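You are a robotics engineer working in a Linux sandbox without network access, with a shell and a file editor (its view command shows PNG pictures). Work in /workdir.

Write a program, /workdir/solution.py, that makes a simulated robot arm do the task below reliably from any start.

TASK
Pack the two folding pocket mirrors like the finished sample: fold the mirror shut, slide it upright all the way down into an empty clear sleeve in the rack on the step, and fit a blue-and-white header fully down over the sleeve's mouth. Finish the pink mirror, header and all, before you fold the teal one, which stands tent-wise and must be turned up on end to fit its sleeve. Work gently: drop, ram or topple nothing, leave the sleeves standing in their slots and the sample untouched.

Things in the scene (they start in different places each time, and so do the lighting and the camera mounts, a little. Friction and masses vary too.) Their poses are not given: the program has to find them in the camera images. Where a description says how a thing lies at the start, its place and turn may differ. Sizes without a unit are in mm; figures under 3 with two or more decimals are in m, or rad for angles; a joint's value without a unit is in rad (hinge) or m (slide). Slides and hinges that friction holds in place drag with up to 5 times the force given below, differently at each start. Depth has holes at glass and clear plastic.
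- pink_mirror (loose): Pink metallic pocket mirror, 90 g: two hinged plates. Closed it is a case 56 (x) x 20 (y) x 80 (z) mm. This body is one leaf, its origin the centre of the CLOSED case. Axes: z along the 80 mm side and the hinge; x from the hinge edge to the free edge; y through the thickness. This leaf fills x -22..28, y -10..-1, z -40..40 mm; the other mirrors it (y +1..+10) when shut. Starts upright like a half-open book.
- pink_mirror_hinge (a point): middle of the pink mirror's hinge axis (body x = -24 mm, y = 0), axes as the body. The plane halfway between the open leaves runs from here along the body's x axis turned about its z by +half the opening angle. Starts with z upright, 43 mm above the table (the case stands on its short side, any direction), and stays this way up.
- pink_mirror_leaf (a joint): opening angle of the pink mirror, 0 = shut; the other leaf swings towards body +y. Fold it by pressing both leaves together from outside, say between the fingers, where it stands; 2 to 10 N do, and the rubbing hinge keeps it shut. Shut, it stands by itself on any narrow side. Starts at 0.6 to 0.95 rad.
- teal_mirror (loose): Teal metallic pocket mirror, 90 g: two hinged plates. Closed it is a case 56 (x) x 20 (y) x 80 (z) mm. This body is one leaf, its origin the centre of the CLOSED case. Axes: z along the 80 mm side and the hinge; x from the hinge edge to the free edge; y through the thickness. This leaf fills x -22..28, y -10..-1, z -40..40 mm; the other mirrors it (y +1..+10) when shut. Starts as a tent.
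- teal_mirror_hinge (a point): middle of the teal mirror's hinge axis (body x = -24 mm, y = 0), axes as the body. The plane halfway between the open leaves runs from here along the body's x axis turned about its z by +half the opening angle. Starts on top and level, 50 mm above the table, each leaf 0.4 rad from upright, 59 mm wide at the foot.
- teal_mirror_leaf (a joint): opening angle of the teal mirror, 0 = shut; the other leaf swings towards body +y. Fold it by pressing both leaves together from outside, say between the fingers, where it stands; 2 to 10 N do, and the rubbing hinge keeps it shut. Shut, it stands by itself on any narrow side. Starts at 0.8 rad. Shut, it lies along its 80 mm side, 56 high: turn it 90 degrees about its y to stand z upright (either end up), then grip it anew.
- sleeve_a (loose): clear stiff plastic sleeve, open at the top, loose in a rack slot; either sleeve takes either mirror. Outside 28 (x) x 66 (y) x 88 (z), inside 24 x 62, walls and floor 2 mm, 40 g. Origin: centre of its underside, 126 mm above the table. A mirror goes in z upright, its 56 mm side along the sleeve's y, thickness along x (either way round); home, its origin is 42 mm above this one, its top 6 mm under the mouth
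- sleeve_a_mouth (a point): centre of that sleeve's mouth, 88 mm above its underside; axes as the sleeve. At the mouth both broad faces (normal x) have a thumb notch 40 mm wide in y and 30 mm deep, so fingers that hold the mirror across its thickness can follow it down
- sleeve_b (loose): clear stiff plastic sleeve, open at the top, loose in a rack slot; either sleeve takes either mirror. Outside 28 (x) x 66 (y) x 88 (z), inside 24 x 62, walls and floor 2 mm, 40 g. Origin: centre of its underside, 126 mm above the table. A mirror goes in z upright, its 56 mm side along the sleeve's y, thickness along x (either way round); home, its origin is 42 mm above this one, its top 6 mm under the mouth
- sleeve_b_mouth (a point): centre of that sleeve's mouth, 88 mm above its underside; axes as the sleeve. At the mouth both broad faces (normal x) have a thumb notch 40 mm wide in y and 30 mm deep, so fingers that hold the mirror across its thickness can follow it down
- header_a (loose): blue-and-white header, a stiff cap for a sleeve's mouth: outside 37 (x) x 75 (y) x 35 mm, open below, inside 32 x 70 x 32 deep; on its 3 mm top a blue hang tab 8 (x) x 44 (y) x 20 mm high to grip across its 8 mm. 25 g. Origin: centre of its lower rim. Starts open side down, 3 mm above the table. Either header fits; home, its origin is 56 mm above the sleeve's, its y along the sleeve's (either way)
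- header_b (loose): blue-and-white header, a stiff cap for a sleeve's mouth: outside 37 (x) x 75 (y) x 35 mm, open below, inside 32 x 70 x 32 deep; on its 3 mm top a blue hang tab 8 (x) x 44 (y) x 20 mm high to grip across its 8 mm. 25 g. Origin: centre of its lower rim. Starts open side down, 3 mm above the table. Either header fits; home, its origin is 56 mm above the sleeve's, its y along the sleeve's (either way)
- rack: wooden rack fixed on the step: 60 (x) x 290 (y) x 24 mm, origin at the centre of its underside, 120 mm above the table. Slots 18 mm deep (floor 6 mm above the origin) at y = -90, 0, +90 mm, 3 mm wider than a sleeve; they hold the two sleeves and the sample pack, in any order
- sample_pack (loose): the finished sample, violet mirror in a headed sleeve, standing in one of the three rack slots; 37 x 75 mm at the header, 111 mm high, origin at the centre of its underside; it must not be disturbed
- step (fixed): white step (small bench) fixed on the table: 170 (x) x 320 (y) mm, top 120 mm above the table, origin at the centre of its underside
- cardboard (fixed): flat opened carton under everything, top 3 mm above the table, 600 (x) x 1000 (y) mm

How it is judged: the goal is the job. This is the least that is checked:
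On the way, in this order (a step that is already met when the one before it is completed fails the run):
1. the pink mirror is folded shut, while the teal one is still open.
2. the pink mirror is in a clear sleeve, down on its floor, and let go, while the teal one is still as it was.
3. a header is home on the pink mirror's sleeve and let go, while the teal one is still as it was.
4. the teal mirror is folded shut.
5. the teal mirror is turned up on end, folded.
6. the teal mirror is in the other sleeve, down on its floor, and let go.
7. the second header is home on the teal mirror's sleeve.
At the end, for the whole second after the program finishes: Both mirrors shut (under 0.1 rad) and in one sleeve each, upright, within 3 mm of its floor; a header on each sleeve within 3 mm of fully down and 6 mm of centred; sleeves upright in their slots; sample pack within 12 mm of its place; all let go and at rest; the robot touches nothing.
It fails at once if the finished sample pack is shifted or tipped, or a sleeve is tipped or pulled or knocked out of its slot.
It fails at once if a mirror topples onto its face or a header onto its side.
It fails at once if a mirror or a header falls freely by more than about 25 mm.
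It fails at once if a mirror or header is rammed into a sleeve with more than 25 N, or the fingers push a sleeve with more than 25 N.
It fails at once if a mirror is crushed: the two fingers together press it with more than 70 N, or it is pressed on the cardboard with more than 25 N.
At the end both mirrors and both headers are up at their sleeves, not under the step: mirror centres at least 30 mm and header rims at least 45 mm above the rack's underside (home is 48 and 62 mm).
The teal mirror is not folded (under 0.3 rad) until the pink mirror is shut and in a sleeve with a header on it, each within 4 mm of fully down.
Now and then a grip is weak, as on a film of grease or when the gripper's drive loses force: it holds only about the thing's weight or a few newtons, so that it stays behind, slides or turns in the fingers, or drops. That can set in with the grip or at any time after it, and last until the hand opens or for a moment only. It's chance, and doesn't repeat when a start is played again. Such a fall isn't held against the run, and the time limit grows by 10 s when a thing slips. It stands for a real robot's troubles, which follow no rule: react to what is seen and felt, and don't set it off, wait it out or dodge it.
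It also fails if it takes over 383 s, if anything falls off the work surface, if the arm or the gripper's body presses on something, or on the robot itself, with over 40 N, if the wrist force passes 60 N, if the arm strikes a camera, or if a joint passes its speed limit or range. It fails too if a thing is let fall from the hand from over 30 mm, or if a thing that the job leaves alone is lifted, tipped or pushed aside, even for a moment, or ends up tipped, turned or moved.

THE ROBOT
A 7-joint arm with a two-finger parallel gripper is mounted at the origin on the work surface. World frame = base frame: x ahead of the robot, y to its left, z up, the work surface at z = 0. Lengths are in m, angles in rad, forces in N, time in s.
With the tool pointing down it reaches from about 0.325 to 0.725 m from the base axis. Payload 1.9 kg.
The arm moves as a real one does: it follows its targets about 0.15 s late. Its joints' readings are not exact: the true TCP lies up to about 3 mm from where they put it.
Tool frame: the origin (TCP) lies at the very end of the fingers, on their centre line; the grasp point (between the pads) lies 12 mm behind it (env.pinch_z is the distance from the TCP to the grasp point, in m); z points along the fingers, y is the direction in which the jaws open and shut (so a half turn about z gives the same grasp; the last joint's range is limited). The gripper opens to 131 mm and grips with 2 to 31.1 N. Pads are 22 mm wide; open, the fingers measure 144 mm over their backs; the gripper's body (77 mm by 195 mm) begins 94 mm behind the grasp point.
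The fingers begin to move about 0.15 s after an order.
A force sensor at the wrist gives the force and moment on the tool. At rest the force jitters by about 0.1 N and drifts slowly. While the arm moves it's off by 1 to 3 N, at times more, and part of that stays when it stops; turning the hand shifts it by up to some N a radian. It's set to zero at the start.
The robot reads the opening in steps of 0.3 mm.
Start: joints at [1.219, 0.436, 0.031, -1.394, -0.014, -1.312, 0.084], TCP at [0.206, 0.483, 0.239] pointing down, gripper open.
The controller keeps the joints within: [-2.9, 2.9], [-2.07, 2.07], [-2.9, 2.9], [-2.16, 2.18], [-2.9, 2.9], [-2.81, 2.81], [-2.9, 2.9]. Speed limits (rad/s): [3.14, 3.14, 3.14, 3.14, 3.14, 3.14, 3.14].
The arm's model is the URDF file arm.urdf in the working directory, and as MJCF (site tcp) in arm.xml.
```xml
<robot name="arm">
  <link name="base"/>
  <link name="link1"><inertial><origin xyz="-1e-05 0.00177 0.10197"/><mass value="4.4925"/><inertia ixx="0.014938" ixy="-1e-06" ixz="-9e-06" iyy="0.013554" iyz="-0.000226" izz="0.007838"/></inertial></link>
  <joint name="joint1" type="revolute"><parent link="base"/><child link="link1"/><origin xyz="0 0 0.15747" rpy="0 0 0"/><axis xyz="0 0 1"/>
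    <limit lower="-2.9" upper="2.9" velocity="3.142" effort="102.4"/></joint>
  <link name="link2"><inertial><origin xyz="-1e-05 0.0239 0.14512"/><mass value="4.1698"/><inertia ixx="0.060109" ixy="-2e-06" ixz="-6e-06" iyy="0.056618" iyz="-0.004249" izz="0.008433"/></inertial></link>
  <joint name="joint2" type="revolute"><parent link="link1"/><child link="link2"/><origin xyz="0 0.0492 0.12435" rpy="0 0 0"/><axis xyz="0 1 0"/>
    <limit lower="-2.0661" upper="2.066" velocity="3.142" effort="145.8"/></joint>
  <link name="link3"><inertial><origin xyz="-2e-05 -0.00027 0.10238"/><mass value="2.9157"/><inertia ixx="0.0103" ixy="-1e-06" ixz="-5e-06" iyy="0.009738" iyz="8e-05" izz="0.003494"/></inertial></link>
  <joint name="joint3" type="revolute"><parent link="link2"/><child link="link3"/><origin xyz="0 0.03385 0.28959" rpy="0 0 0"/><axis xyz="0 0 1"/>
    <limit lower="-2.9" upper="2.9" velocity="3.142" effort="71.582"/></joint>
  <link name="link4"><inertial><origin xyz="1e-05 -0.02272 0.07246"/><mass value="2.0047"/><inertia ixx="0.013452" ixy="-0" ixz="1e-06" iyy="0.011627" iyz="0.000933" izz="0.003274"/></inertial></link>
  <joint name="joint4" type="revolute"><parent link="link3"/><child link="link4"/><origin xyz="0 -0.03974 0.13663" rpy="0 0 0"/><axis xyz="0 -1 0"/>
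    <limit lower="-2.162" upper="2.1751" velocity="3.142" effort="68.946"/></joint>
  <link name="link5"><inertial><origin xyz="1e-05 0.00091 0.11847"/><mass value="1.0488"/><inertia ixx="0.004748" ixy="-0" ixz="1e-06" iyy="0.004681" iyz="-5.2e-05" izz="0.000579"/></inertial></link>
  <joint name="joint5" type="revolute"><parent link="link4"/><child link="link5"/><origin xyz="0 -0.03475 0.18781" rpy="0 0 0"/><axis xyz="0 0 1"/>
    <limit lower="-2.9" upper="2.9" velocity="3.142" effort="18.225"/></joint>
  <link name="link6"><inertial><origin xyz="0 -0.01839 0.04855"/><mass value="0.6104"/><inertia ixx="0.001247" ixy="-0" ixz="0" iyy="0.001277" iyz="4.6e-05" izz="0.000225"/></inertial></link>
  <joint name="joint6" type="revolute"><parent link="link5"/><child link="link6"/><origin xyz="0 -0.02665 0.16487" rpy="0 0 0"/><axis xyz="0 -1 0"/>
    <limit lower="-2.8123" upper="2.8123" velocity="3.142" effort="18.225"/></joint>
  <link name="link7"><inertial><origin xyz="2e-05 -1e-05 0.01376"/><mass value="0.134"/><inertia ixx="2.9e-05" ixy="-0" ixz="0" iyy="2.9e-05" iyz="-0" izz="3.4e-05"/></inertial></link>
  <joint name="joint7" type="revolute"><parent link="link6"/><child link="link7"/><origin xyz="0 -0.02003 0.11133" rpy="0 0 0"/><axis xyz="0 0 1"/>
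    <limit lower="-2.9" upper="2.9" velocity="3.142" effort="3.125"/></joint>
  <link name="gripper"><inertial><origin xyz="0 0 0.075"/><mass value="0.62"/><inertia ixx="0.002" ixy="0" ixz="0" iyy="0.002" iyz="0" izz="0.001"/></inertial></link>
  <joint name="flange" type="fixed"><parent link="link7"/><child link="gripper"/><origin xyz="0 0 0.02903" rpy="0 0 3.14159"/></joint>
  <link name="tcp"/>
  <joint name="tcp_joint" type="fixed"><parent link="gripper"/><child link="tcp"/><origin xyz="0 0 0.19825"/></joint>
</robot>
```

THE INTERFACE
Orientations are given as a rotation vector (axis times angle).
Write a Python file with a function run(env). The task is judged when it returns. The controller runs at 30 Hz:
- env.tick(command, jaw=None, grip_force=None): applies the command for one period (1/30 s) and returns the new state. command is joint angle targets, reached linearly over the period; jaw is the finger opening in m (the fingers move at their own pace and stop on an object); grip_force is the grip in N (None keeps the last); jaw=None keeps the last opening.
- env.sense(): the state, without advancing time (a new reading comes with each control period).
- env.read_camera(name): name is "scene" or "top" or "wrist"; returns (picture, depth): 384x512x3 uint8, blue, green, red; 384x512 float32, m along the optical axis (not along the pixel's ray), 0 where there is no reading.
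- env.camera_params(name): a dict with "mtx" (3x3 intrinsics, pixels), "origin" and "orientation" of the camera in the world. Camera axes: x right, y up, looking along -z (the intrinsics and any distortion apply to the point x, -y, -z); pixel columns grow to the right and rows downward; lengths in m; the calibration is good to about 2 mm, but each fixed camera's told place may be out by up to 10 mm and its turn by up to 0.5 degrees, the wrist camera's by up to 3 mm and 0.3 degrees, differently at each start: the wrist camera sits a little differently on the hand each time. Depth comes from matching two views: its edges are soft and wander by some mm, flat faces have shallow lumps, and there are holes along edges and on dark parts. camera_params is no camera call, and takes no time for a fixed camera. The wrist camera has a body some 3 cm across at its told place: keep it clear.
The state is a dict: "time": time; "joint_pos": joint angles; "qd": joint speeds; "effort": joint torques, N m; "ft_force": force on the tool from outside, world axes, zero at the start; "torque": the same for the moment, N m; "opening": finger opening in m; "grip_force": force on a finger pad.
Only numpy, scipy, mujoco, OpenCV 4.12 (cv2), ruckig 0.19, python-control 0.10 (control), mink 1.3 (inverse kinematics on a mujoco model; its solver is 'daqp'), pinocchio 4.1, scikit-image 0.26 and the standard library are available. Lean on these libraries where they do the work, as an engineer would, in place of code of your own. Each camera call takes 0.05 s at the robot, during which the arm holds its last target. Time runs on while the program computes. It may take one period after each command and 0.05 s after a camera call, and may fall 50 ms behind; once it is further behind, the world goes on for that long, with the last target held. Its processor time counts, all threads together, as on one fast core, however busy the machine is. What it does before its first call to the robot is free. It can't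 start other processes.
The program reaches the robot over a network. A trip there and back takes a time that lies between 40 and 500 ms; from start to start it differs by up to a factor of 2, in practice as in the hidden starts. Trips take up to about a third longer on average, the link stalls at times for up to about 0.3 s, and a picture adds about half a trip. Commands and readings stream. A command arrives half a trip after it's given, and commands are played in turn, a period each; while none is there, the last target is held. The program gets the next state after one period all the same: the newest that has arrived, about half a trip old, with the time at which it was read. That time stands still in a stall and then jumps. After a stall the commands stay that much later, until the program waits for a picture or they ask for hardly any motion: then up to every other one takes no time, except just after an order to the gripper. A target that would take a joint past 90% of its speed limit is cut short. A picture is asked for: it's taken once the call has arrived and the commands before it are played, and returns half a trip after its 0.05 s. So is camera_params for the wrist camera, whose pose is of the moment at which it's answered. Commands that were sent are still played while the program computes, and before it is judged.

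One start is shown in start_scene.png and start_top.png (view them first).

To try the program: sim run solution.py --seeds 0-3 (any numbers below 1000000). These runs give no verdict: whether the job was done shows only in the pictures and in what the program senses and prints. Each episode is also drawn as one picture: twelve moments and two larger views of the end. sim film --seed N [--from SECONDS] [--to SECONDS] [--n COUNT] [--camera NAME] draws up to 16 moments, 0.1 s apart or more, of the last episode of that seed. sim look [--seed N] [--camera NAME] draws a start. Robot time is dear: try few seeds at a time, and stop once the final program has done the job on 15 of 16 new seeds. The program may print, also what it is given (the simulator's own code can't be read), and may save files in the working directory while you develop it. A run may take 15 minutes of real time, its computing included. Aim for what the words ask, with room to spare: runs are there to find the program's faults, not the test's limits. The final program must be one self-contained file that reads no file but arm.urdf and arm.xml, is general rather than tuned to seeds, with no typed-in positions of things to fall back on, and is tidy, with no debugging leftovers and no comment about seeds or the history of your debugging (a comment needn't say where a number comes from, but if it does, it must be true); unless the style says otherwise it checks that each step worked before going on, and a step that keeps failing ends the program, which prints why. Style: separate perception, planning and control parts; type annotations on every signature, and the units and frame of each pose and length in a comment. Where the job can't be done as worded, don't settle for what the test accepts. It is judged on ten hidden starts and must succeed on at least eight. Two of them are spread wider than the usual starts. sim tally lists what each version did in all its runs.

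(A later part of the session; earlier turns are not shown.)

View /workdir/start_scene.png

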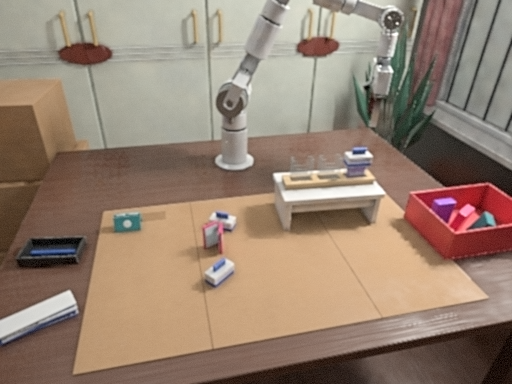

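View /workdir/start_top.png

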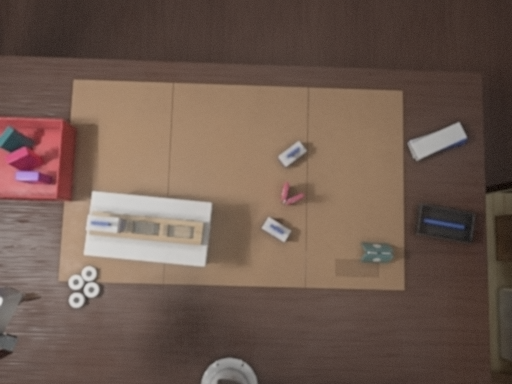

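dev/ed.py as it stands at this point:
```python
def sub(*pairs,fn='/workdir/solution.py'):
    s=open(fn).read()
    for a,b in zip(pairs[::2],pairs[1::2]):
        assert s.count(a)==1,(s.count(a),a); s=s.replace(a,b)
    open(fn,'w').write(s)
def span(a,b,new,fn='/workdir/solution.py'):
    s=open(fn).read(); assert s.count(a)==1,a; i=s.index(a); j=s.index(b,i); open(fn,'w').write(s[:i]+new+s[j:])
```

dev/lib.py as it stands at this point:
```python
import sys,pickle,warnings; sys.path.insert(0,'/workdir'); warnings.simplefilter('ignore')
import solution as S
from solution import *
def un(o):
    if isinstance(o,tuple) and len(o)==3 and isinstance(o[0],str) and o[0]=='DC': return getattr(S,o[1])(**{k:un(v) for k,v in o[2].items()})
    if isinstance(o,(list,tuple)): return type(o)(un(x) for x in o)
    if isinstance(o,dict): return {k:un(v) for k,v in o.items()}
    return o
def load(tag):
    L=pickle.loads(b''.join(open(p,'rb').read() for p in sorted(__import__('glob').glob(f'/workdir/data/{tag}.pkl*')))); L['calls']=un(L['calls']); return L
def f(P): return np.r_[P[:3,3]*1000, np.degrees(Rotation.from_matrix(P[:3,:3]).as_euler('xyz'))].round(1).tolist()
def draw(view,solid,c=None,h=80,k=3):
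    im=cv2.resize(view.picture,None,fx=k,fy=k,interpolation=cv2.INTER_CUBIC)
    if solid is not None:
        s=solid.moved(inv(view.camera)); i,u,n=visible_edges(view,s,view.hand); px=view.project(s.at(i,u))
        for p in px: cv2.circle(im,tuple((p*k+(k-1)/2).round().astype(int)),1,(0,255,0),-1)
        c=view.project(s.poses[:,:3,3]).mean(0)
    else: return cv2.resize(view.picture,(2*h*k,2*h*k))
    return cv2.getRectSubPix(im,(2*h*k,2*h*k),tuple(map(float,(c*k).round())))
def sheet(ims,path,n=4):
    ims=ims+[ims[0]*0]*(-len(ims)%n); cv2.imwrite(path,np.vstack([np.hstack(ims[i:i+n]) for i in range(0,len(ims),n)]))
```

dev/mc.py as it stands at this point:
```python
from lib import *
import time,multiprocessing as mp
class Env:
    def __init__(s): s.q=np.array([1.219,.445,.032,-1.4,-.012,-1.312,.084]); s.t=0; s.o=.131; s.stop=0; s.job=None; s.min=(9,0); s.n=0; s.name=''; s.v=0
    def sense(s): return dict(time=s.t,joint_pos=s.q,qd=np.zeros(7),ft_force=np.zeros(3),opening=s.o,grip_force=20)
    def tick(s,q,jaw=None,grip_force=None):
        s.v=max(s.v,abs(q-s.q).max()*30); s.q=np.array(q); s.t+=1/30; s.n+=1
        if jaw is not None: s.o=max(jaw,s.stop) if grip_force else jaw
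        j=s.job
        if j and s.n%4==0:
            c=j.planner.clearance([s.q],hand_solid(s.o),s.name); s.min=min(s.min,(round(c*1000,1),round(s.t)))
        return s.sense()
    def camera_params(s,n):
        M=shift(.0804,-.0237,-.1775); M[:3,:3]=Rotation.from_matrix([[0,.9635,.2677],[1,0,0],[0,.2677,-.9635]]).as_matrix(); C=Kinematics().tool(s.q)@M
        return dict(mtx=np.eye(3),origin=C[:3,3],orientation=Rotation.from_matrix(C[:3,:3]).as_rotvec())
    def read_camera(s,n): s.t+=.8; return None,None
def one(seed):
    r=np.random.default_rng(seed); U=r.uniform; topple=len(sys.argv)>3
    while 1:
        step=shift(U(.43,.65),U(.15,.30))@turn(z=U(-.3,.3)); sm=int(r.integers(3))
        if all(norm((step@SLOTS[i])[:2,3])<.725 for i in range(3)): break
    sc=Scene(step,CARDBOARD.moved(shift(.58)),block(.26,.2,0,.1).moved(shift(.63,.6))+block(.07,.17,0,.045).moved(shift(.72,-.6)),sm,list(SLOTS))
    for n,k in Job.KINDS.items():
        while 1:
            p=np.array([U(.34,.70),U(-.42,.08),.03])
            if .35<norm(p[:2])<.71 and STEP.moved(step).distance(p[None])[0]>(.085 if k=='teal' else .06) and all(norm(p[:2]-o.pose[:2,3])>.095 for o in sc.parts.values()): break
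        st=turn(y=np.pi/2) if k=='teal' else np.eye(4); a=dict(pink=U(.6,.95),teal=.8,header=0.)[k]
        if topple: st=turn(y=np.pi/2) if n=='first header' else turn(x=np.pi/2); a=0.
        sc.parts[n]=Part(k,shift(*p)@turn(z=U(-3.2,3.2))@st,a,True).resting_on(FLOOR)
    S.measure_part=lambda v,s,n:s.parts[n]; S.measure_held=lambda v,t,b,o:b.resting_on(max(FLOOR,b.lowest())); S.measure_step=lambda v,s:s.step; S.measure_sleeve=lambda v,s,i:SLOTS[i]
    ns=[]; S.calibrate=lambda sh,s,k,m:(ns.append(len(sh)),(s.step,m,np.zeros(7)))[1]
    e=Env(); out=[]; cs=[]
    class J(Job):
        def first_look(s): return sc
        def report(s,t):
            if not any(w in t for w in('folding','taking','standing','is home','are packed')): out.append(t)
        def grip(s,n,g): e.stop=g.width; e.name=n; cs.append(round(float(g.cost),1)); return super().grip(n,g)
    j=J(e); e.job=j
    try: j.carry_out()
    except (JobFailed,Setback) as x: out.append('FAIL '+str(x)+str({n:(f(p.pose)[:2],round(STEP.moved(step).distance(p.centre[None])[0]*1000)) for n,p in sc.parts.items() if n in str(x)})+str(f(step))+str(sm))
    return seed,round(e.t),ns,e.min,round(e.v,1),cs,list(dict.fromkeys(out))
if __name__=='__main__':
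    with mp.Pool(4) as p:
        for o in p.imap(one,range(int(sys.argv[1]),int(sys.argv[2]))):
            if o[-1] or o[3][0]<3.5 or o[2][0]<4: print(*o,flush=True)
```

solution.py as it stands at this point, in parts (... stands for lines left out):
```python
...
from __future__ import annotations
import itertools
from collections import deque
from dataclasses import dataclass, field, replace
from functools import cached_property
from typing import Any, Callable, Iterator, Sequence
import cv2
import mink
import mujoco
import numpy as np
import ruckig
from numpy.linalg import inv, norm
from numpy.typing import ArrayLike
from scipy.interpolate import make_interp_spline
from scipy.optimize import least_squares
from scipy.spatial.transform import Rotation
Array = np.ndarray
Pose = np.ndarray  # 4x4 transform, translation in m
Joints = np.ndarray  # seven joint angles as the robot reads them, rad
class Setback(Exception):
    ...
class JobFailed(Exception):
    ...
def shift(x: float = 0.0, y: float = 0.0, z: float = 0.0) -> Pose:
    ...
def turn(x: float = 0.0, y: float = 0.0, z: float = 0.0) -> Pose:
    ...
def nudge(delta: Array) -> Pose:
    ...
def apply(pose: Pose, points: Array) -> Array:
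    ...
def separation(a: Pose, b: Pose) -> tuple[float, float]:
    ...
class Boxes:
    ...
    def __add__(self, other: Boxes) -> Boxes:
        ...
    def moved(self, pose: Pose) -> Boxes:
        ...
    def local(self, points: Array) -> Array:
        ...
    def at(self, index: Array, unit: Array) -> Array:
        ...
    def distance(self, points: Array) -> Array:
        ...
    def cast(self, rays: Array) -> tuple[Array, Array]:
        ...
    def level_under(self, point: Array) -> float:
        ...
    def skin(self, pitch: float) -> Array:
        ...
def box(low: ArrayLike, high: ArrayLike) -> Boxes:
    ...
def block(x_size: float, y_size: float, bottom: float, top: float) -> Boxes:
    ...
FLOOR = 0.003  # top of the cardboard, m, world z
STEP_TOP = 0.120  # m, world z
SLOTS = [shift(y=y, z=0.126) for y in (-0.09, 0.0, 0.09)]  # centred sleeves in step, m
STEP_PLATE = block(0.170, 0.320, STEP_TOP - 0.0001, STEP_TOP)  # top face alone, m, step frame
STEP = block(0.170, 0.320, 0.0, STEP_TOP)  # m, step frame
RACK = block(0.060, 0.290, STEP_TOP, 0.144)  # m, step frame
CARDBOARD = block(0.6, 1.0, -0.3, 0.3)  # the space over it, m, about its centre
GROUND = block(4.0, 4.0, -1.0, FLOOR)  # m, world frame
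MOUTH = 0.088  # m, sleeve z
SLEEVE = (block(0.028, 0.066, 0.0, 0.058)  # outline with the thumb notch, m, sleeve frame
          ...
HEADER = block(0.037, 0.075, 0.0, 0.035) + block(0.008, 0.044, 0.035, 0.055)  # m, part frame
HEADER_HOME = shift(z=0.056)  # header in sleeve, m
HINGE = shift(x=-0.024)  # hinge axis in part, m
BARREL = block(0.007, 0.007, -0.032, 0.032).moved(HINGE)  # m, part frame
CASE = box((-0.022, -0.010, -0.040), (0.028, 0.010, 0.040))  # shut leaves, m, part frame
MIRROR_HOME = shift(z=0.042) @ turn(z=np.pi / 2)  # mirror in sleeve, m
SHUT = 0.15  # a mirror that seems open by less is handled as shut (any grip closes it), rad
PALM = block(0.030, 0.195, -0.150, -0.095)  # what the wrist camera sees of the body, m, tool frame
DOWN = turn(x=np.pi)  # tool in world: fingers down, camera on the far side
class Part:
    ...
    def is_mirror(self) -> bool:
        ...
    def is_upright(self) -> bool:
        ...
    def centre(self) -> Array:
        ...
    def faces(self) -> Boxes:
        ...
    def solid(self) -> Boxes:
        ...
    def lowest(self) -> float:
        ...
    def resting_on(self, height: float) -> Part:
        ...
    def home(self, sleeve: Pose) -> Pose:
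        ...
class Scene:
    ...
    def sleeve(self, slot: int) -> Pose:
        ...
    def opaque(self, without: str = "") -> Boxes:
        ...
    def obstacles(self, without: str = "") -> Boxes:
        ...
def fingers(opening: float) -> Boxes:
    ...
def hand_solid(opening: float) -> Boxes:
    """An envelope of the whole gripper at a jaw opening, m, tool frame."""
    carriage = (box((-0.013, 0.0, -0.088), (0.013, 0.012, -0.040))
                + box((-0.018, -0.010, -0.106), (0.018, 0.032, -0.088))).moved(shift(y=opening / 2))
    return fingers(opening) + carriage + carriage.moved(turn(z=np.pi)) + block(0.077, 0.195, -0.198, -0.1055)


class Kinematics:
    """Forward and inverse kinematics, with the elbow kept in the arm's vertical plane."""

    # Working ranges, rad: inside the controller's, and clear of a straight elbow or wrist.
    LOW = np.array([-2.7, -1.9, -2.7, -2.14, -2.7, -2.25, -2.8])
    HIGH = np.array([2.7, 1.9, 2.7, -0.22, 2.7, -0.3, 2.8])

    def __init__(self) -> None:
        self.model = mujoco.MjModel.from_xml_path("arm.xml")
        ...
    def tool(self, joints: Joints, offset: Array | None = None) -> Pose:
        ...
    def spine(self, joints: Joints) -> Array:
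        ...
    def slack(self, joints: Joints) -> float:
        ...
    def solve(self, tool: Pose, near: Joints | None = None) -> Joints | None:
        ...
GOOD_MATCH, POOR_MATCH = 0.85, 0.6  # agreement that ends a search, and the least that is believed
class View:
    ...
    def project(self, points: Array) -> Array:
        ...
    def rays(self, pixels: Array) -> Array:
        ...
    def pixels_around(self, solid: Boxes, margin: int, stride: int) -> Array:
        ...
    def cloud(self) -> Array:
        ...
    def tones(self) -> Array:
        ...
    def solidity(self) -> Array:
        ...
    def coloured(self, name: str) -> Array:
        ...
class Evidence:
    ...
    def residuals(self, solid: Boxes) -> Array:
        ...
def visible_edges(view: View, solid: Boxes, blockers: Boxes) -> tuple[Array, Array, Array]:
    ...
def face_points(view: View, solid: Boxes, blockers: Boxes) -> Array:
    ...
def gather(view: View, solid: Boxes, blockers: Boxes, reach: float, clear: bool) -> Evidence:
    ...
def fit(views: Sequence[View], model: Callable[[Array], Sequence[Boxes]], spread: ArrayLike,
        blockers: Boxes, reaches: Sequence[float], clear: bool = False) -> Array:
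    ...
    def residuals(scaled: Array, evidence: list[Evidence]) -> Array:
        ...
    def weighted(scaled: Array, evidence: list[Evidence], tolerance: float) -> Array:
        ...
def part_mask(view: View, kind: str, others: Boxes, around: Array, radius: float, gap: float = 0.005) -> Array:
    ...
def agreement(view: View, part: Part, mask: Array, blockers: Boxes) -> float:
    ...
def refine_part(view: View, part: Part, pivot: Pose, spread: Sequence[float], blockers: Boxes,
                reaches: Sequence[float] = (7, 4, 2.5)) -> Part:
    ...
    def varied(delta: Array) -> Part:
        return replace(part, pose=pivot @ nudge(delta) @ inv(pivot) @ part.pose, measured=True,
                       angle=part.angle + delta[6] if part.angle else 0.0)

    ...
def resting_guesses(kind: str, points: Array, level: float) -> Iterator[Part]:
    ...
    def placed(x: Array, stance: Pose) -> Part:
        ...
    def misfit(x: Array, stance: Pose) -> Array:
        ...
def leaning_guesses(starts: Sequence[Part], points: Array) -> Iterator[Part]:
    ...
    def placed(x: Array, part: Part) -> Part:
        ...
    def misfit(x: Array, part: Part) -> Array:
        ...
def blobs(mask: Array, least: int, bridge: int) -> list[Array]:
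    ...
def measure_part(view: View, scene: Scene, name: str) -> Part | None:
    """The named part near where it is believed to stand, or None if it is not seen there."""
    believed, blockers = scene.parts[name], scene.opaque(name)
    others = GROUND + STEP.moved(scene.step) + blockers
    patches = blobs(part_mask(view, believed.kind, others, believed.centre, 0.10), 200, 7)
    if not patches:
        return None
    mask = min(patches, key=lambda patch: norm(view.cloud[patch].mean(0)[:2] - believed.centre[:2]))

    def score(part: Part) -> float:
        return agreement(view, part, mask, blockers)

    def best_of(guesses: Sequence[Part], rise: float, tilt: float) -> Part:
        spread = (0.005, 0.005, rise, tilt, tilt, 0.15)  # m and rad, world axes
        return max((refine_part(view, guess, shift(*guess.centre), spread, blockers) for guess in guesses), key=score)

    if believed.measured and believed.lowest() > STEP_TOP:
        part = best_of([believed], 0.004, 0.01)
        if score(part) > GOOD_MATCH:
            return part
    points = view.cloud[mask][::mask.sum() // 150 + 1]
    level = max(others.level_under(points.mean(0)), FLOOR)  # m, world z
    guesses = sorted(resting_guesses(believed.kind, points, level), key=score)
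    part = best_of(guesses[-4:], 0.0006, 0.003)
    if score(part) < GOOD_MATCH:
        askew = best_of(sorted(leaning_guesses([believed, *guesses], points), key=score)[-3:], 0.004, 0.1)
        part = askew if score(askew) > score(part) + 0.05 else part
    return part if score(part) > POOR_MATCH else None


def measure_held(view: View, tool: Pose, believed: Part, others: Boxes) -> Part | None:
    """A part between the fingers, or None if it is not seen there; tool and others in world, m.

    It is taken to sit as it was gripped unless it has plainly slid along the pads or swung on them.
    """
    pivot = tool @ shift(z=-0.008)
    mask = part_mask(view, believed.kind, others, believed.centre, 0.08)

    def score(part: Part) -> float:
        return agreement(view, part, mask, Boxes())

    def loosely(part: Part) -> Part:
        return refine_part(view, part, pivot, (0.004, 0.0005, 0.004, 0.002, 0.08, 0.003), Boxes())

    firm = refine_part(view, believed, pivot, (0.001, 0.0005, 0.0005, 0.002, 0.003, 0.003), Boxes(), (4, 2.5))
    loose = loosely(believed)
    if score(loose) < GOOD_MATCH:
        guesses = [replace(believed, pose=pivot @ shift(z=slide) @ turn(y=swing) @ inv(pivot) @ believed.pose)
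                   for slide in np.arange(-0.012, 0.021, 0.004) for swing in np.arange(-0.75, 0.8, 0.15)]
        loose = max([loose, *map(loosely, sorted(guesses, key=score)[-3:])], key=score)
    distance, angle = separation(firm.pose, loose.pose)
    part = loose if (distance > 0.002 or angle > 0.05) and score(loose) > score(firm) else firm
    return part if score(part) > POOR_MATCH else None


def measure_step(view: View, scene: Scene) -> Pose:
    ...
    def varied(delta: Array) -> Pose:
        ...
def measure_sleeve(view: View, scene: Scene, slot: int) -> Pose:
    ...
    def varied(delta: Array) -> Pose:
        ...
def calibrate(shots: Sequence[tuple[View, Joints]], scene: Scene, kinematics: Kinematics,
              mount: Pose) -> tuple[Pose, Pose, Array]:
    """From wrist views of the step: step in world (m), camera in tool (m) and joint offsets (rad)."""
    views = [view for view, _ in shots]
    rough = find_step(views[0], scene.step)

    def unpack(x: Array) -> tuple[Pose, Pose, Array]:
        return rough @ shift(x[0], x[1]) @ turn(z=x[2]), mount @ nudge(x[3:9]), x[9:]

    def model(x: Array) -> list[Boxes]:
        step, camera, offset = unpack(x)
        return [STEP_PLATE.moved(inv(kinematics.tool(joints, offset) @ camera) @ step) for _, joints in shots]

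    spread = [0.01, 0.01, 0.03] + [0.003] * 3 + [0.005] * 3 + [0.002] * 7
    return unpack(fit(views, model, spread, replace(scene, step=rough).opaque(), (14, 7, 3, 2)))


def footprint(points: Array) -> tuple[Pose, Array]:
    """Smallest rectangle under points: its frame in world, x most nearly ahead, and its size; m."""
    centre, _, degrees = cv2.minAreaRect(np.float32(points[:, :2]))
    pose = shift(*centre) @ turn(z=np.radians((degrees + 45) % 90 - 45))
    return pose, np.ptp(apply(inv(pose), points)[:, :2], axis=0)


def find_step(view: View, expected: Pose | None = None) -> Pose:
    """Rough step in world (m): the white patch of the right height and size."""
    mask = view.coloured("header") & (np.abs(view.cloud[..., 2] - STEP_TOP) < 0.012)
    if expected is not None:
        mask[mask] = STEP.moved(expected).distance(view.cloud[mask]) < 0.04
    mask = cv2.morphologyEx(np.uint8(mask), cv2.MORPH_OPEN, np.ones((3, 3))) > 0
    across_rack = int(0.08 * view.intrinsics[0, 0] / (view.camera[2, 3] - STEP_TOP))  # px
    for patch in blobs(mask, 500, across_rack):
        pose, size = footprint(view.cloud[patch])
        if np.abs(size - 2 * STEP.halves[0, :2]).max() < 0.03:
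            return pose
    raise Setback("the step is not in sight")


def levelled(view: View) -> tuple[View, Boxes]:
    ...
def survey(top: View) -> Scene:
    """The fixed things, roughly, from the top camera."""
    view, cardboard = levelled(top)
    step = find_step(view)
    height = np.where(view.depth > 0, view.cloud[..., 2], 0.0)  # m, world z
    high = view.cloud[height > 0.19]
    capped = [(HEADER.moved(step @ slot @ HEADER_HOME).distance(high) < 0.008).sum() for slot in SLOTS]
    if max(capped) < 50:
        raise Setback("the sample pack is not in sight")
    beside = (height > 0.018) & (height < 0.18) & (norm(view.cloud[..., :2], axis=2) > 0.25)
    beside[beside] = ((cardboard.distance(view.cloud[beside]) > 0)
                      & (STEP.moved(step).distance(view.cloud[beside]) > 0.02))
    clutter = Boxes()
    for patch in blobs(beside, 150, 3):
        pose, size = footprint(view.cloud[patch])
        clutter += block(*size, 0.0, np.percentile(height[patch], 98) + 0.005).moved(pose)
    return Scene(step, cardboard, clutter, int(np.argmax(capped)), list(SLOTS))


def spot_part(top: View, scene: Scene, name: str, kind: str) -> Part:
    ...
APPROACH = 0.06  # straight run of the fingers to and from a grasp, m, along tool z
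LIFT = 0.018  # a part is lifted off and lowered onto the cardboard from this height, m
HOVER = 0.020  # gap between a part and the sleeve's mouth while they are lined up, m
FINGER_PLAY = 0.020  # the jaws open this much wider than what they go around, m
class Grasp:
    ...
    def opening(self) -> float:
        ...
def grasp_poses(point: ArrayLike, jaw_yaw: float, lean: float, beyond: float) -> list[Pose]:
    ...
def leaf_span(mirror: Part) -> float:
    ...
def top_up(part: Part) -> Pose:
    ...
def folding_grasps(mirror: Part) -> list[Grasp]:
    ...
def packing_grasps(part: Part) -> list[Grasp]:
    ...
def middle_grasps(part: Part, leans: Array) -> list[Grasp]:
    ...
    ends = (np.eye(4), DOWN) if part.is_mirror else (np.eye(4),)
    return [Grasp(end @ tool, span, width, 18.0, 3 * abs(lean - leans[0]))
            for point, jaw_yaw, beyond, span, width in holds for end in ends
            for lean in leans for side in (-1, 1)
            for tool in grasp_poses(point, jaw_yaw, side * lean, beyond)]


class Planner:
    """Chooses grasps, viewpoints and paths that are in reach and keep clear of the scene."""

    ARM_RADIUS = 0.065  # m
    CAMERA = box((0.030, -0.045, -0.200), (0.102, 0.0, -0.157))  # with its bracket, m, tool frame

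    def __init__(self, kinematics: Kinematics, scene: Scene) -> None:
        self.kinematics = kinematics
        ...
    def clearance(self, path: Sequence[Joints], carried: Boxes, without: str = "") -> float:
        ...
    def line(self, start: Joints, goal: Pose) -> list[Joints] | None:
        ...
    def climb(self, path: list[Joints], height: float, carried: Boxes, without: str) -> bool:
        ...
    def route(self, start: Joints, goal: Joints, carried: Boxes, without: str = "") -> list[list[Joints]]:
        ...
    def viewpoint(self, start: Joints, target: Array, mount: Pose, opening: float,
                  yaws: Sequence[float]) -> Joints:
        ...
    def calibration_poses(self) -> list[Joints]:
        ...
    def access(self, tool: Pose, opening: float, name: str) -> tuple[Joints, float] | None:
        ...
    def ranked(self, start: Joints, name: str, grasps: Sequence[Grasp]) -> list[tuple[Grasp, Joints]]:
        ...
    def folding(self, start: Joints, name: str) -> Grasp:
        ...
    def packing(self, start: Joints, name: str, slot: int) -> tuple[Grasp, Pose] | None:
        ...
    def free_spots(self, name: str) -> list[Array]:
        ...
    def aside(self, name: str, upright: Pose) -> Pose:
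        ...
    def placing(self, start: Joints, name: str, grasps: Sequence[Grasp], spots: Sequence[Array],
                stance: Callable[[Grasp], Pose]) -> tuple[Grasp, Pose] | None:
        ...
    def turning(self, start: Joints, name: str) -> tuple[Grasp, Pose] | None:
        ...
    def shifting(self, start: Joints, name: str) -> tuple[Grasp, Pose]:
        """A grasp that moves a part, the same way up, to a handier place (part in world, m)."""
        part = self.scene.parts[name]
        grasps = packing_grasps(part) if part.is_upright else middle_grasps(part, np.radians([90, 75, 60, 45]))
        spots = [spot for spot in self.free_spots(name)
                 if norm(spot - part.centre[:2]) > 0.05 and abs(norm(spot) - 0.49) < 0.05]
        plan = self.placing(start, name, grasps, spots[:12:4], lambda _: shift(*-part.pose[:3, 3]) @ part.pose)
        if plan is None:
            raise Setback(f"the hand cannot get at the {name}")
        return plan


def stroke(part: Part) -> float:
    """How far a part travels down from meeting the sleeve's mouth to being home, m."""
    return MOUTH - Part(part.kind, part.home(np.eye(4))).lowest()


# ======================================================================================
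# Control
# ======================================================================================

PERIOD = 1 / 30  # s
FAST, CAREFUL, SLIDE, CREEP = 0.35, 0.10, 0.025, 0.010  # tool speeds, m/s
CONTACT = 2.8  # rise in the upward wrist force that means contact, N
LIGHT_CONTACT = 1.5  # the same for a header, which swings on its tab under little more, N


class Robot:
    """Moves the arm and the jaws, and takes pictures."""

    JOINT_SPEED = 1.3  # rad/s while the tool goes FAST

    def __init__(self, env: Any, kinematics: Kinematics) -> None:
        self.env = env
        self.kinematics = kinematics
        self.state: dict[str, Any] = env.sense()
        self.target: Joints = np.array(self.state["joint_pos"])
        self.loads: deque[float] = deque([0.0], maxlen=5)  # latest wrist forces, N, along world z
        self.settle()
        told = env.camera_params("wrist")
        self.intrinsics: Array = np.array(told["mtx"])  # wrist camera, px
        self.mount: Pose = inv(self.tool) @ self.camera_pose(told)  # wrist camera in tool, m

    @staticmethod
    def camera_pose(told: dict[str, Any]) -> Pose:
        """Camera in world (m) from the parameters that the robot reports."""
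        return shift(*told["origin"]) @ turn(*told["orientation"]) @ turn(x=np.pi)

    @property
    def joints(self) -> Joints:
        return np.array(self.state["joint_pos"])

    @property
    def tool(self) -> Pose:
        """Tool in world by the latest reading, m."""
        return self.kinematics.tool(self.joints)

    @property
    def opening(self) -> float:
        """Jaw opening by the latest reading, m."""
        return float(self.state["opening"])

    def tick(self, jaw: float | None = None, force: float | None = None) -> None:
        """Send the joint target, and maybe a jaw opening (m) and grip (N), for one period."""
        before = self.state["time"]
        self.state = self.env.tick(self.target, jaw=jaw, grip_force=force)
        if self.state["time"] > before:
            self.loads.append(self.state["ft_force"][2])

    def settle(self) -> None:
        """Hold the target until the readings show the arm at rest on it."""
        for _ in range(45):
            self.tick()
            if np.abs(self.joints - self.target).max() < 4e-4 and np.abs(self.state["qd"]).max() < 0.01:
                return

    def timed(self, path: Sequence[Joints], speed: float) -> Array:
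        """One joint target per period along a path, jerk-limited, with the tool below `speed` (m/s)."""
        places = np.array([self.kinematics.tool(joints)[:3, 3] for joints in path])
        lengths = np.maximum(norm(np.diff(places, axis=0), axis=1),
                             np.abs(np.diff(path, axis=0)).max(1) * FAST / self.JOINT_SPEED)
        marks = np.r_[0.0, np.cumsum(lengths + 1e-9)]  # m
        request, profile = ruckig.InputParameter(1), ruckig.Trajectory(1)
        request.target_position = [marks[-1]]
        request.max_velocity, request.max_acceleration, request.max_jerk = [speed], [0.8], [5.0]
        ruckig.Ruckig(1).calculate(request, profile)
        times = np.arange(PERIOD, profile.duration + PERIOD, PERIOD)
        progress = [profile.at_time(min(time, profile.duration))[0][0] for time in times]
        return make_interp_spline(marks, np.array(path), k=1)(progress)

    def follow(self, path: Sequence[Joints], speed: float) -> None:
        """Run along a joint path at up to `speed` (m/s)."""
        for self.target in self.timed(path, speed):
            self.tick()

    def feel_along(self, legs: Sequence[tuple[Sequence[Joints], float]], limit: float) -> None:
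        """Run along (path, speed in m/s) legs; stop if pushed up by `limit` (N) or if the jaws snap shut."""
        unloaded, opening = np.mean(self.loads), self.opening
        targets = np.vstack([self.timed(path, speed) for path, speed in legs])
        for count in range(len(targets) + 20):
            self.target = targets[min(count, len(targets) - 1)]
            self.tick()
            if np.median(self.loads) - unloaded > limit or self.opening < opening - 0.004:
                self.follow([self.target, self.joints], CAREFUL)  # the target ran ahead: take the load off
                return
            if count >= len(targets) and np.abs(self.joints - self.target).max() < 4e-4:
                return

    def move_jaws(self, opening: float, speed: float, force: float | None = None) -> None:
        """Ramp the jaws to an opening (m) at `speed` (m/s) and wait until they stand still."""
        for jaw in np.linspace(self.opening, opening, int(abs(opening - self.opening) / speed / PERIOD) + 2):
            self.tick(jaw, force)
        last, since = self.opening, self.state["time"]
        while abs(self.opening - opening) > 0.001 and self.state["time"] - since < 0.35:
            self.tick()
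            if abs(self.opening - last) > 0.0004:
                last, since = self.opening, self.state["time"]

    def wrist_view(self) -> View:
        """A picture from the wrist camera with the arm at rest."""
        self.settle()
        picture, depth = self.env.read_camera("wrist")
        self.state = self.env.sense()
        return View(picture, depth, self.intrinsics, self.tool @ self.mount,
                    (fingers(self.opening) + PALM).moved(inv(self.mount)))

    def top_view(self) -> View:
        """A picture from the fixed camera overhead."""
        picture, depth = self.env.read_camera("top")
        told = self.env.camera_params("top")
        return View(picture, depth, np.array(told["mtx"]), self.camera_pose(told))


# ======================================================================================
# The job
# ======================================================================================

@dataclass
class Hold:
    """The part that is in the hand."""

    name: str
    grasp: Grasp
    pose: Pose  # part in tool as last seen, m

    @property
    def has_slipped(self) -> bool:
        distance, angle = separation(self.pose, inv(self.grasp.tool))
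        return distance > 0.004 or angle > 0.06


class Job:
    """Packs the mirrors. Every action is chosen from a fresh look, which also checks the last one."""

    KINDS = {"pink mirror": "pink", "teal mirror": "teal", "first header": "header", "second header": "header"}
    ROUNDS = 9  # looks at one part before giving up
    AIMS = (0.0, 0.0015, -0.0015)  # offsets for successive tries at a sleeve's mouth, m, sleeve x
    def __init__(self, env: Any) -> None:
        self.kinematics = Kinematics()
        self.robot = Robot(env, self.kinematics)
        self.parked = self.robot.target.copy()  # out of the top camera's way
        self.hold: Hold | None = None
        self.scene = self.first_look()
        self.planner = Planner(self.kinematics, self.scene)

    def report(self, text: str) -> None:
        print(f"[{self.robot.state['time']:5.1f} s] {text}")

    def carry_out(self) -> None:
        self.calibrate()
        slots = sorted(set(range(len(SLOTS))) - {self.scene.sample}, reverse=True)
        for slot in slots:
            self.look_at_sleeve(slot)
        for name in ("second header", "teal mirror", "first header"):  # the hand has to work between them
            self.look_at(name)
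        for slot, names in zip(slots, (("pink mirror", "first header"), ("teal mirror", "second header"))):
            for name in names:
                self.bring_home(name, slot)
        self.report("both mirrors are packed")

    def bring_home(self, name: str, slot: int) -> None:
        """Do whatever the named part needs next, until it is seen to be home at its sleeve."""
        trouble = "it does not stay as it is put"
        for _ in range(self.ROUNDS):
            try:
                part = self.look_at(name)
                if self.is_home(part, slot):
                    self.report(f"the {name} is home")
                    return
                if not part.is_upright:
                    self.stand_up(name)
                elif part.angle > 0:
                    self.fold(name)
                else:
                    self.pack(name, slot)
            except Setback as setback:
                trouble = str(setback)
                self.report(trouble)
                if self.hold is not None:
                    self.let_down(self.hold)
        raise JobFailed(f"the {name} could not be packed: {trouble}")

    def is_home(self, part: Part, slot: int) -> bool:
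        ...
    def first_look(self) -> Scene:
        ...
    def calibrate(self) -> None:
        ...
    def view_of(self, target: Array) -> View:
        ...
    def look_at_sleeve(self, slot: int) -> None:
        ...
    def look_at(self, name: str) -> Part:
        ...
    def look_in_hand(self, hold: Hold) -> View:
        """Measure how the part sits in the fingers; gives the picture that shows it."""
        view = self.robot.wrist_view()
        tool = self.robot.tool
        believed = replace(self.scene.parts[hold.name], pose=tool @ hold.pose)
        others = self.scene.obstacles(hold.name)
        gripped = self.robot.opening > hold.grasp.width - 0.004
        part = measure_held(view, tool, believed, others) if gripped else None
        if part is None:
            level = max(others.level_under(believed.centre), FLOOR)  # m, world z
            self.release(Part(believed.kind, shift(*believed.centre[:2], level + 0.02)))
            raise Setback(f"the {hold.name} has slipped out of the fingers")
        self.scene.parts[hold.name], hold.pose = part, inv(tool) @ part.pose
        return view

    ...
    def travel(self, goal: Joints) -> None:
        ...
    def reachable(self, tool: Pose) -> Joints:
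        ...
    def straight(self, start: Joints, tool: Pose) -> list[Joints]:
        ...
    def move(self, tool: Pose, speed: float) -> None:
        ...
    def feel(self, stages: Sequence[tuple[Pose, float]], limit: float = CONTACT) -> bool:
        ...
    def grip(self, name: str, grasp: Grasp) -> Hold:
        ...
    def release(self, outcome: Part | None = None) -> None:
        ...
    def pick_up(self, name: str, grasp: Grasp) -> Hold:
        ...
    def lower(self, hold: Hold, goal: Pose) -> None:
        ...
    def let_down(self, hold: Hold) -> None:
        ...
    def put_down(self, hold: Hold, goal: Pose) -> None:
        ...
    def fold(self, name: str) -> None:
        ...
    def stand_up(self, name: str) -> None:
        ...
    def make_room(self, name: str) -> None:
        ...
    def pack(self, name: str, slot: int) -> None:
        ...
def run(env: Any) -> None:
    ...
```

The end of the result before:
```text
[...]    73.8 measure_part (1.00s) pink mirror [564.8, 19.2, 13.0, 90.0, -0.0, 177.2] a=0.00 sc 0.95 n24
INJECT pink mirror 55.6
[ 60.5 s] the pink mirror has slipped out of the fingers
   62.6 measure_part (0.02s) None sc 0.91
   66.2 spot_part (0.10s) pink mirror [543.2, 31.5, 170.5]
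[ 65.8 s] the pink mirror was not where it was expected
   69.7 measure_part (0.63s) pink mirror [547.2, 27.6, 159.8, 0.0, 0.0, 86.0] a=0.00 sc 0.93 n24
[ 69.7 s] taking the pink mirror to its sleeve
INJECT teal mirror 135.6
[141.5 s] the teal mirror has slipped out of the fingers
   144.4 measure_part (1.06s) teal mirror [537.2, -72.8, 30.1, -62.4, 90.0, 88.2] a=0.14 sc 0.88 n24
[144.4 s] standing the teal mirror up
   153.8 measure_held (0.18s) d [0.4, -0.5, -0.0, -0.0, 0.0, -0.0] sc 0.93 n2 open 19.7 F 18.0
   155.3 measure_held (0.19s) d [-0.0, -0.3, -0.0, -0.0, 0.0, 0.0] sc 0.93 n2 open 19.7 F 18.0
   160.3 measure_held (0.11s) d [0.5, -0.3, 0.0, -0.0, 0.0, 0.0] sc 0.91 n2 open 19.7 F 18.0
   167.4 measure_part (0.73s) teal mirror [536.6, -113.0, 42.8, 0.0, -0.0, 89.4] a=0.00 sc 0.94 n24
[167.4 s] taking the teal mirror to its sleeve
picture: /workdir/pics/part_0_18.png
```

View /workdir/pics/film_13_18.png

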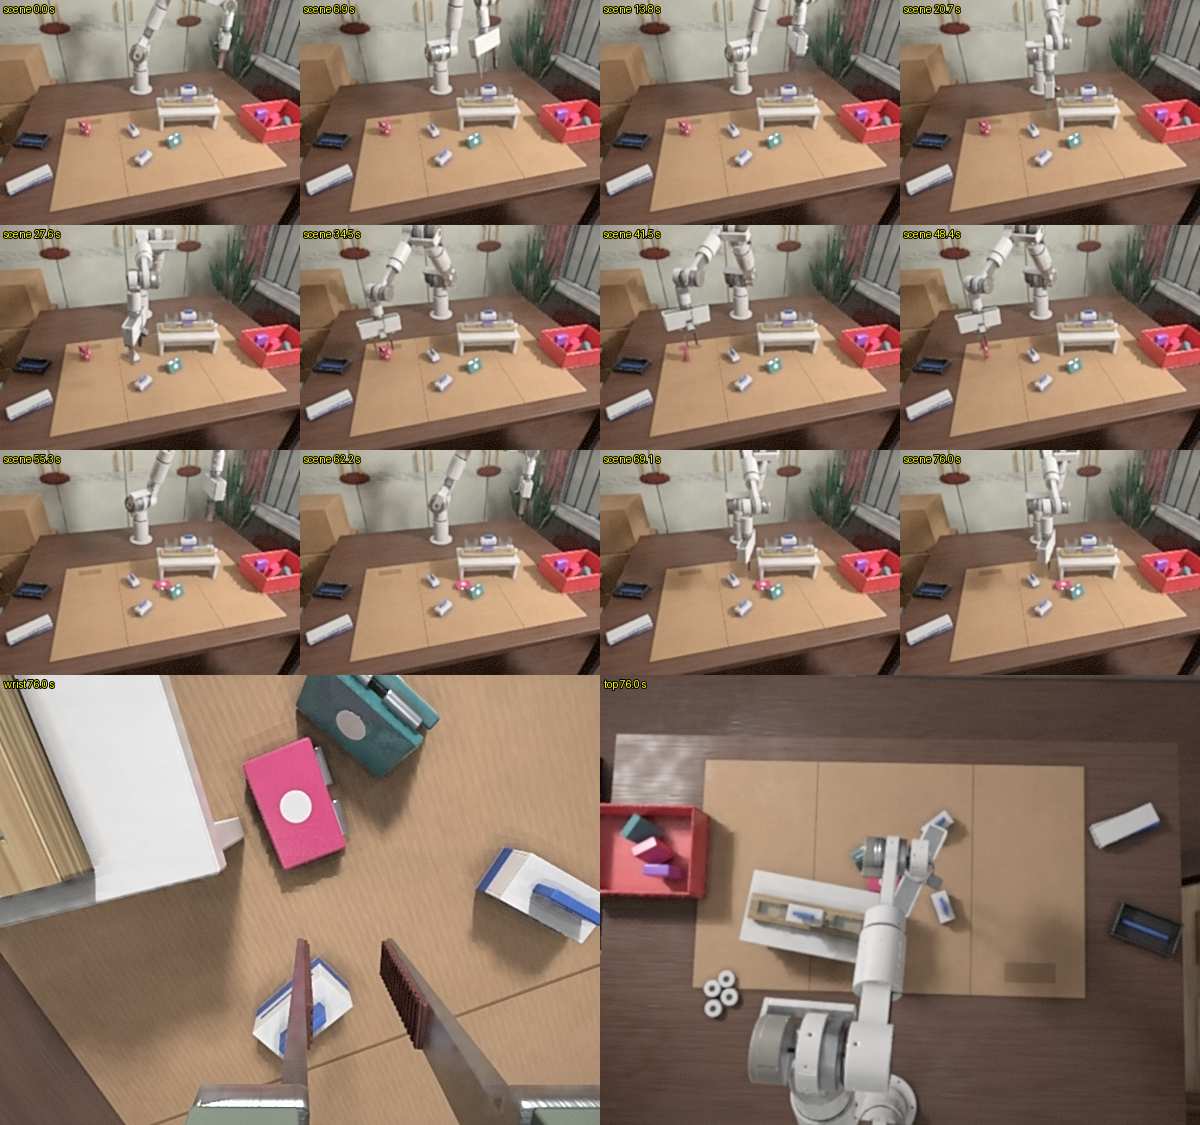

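```bash
cd /workdir/dev; python3 - <<'E'
from ed import *
sub('''class Planner:
''','''def end_grasps() -> list[Grasp]:
    """Grasps on the two ends of a shut mirror, for when it lies too hemmed in for any other."""
    return [Grasp(turn(x=side * np.pi / 2) @ tool, 0.080, 0.080, 18.0, 2 + abs(lean))
            for side in (-1, 1) for lean in (0.0, -0.3, 0.3, -0.6, 0.6)
            for tool in grasp_poses((0.003, 0.0, 0.0), 0.0, lean, -0.001)]


class Planner:
''','''        spots = [spot for spot in self.free_spots(name)
''','''        if part.is_mirror and not part.is_upright and part.angle == 0.0:
            grasps += end_grasps()
        spots = [spot for spot in self.free_spots(name)
''','-2.7, -2.25, -2.8','-2.7, -2.08, -2.8',
'# Working ranges, rad: inside the controller\'s, and clear of a straight elbow or wrist.','# Working ranges, rad: clear of the limits, of a straight elbow or wrist, and of hand meeting forearm.',
'''others: Boxes) -> Part | None:
    """A part between the fingers, or None if it is not seen there; tool and others in world, m.''','''others: Boxes) -> Part:
    """A part between the fingers; the tool and the other things are in the world frame, m.''',
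'np.arange(-0.75, 0.8, 0.15)','np.arange(-1.5, 1.6, 0.15)',
'''    return part if score(part) > POOR_MATCH else None


def measure_step''','''    return part if score(part) > POOR_MATCH else believed


def measure_step''',
'''        gripped = self.robot.opening > hold.grasp.width - 0.004
        part = measure_held(view, tool, believed, others) if gripped else None
        if part is None:
''','''        if self.robot.opening < hold.grasp.width - 0.004:
''','''        self.scene.parts[hold.name], hold.pose =''','''        part = measure_held(view, tool, believed, others)
        self.scene.parts[hold.name], hold.pose =''',
'''    rough = find_step(views[0], scene.step)
''','''    points = np.vstack([view.cloud[step_mask(view)] for view in views])  # m, world frame
    rough, _ = footprint(points[STEP.moved(scene.step).distance(points) < 0.035])
''','''    return unpack(fit(views, model, spread, replace(scene, step=rough).opaque(), (14, 7, 3, 2)))
''','''    blockers = replace(scene, step=rough).opaque()
    best = fit(views, model, spread, blockers, (14, 7, 3, 2))
    for view, solid in zip(views, model(best)):
        evidence = gather(view, solid, view.hand + blockers.moved(inv(view.camera)), 7, False)
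        if not np.median(np.abs(evidence.residuals(solid))) < 1.5:
            raise Setback("the wrist camera's views of the step do not agree")
    return unpack(best)
''','''    spread = [0.01, 0.01, 0.03] + [0.003] * 3 + [0.005] * 3 + [0.002] * 7
''','''    spread = [0.01, 0.01, 0.03] + [0.003] * 3 + [0.005] * 3 + [0.002] * 7  # m and rad
''','ROUNDS = 9','ROUNDS = 12','self.scene = self.first_look()','self.scene = self.insist(self.first_look)',
'''    def carry_out(self) -> None:
        self.calibrate()
''','''    def insist(self, action: Callable[..., Any], *arguments: Any) -> Any:
        """Give a preparatory step three tries."""
        for _ in range(2):
            try:
                return action(*arguments)
            except Setback as setback:
                self.report(str(setback))
        return action(*arguments)

    def carry_out(self) -> None:
        self.insist(self.calibrate)
''','''        for slot in slots:
            self.look_at_sleeve(slot)''','''        for slot in slots:
            self.insist(self.look_at_sleeve, slot)''','''them
            self.look_at(name)''','''them
            self.insist(self.look_at, name)''','return replace(part, pose=pivot @ nudge(delta) @ inv(pivot) @ part.pose, measured=True,\n                       angle=part.angle + delta[6] if','return replace(part, pose=pivot @ nudge(delta) @ inv(pivot) @ part.pose, measured=True,\n                       angle=abs(part.angle + delta[6]) if')
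span('def find_step','        pose, size = footprint(view.cloud[patch])','''def step_mask(view: View) -> Array:
    """The white pixels at the height of the step's top."""
    mask = view.coloured("header") & (np.abs(view.cloud[..., 2] - STEP_TOP) < 0.012)
    return cv2.morphologyEx(np.uint8(mask), cv2.MORPH_OPEN, np.ones((3, 3))) > 0


def find_step(view: View) -> Pose:
    """Rough step in world (m): the white patch of the right height and size."""
    across_rack = int(0.08 * view.intrinsics[0, 0] / (view.camera[2, 3] - STEP_TOP))  # px
    for patch in blobs(step_mask(view), 500, across_rack):
''')
sub('U(-.42,.08)','U(-.42,.14)','.35<norm(p[:2])<.71','.37<norm(p[:2])<.725','U(.34,.70)','U(.34,.73)',fn='mc.py')
E
cd ..; export OMP_NUM_THREADS=1 OPENBLAS_NUM_THREADS=1; python3 dev/mc.py 200 300
for s in $(seq 100 139); do sim look --seed $s --camera top >/dev/null; done; python3 - <<'E'
import sys; sys.path.insert(0,'dev')
from lib import *
o=[];ims=[]
for s in range(100,140):
    im=cv2.imread(f'pics/look_{s}.png'); v=View(im,np.ones(im.shape[:2]),None,None); r=np.s_[85:280,110:405]
    H=cv2.cvtColor(im,cv2.COLOR_BGR2HSV); w=cv2.erode(np.uint8(H[...,1]<60),np.ones((5,5)))[r]>0
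    o.append([v.coloured(k)[r].sum() for k in('pink','teal','blue')]+[np.percentile(H[r][...,1][w],90),np.percentile(H[r][...,1],40)])
    ims.append(cv2.resize(im[60:300,40:440],None,fx=.8,fy=.8))
print(np.min(o,0),np.max(o,0)); sheet(ims,'pics/m.png',5)
L=load('32583'); n,t,a,r=[c for c in L['calls'] if c[0]=='measure_part'][-1]
try: print(Planner(Kinematics(),a[1]).shifting(L['ticks'][-1][0],'pink mirror')[0])
except Setback as e: print(e)
E
```

View /workdir/pics/m.png

```text
205 133 [5] (3.1, 81) 1.3 [0.0, 0.0, 0.0, 1.5, 0.0, 0.0] []
223 149 [5] (5.0, 52) 1.3 [0.0, 0.0, 0.0, 0.0, 0.0, 0.0, 0.0] ['moving the teal mirror to a handier place']
228 147 [5] (5.0, 51) 1.3 [0.0, 0.0, 0.0, 0.0, 0.0, 0.0, 0.0] ['moving the teal mirror to a handier place']
264 141 [5] (5.0, 50) 1.3 [0.0, 0.0, 0.0, 0.0, 0.0, 0.0, 0.0] ['moving the teal mirror to a handier place']
287 149 [5] (2.1, 82) 1.3 [0.0, 0.0, 0.0, 0.0, 0.0, 0.0, 0.0] ['moving the teal mirror to a handier place']
290 148 [5] (5.0, 49) 1.3 [0.0, 0.0, 0.0, 0.0, 0.0, 0.0, 0.0] ['moving the teal mirror to a handier place']
[ WARN:0@0.551] global loadsave.cpp:275 findDecoder imread_('pics/look_100.png'): can't open/read file: check file path/integrity
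Traceback (most recent call last):
  File "<stdin>", line 5, in <module>
AttributeError: 'NoneType' object has no attribute 'shape'
```

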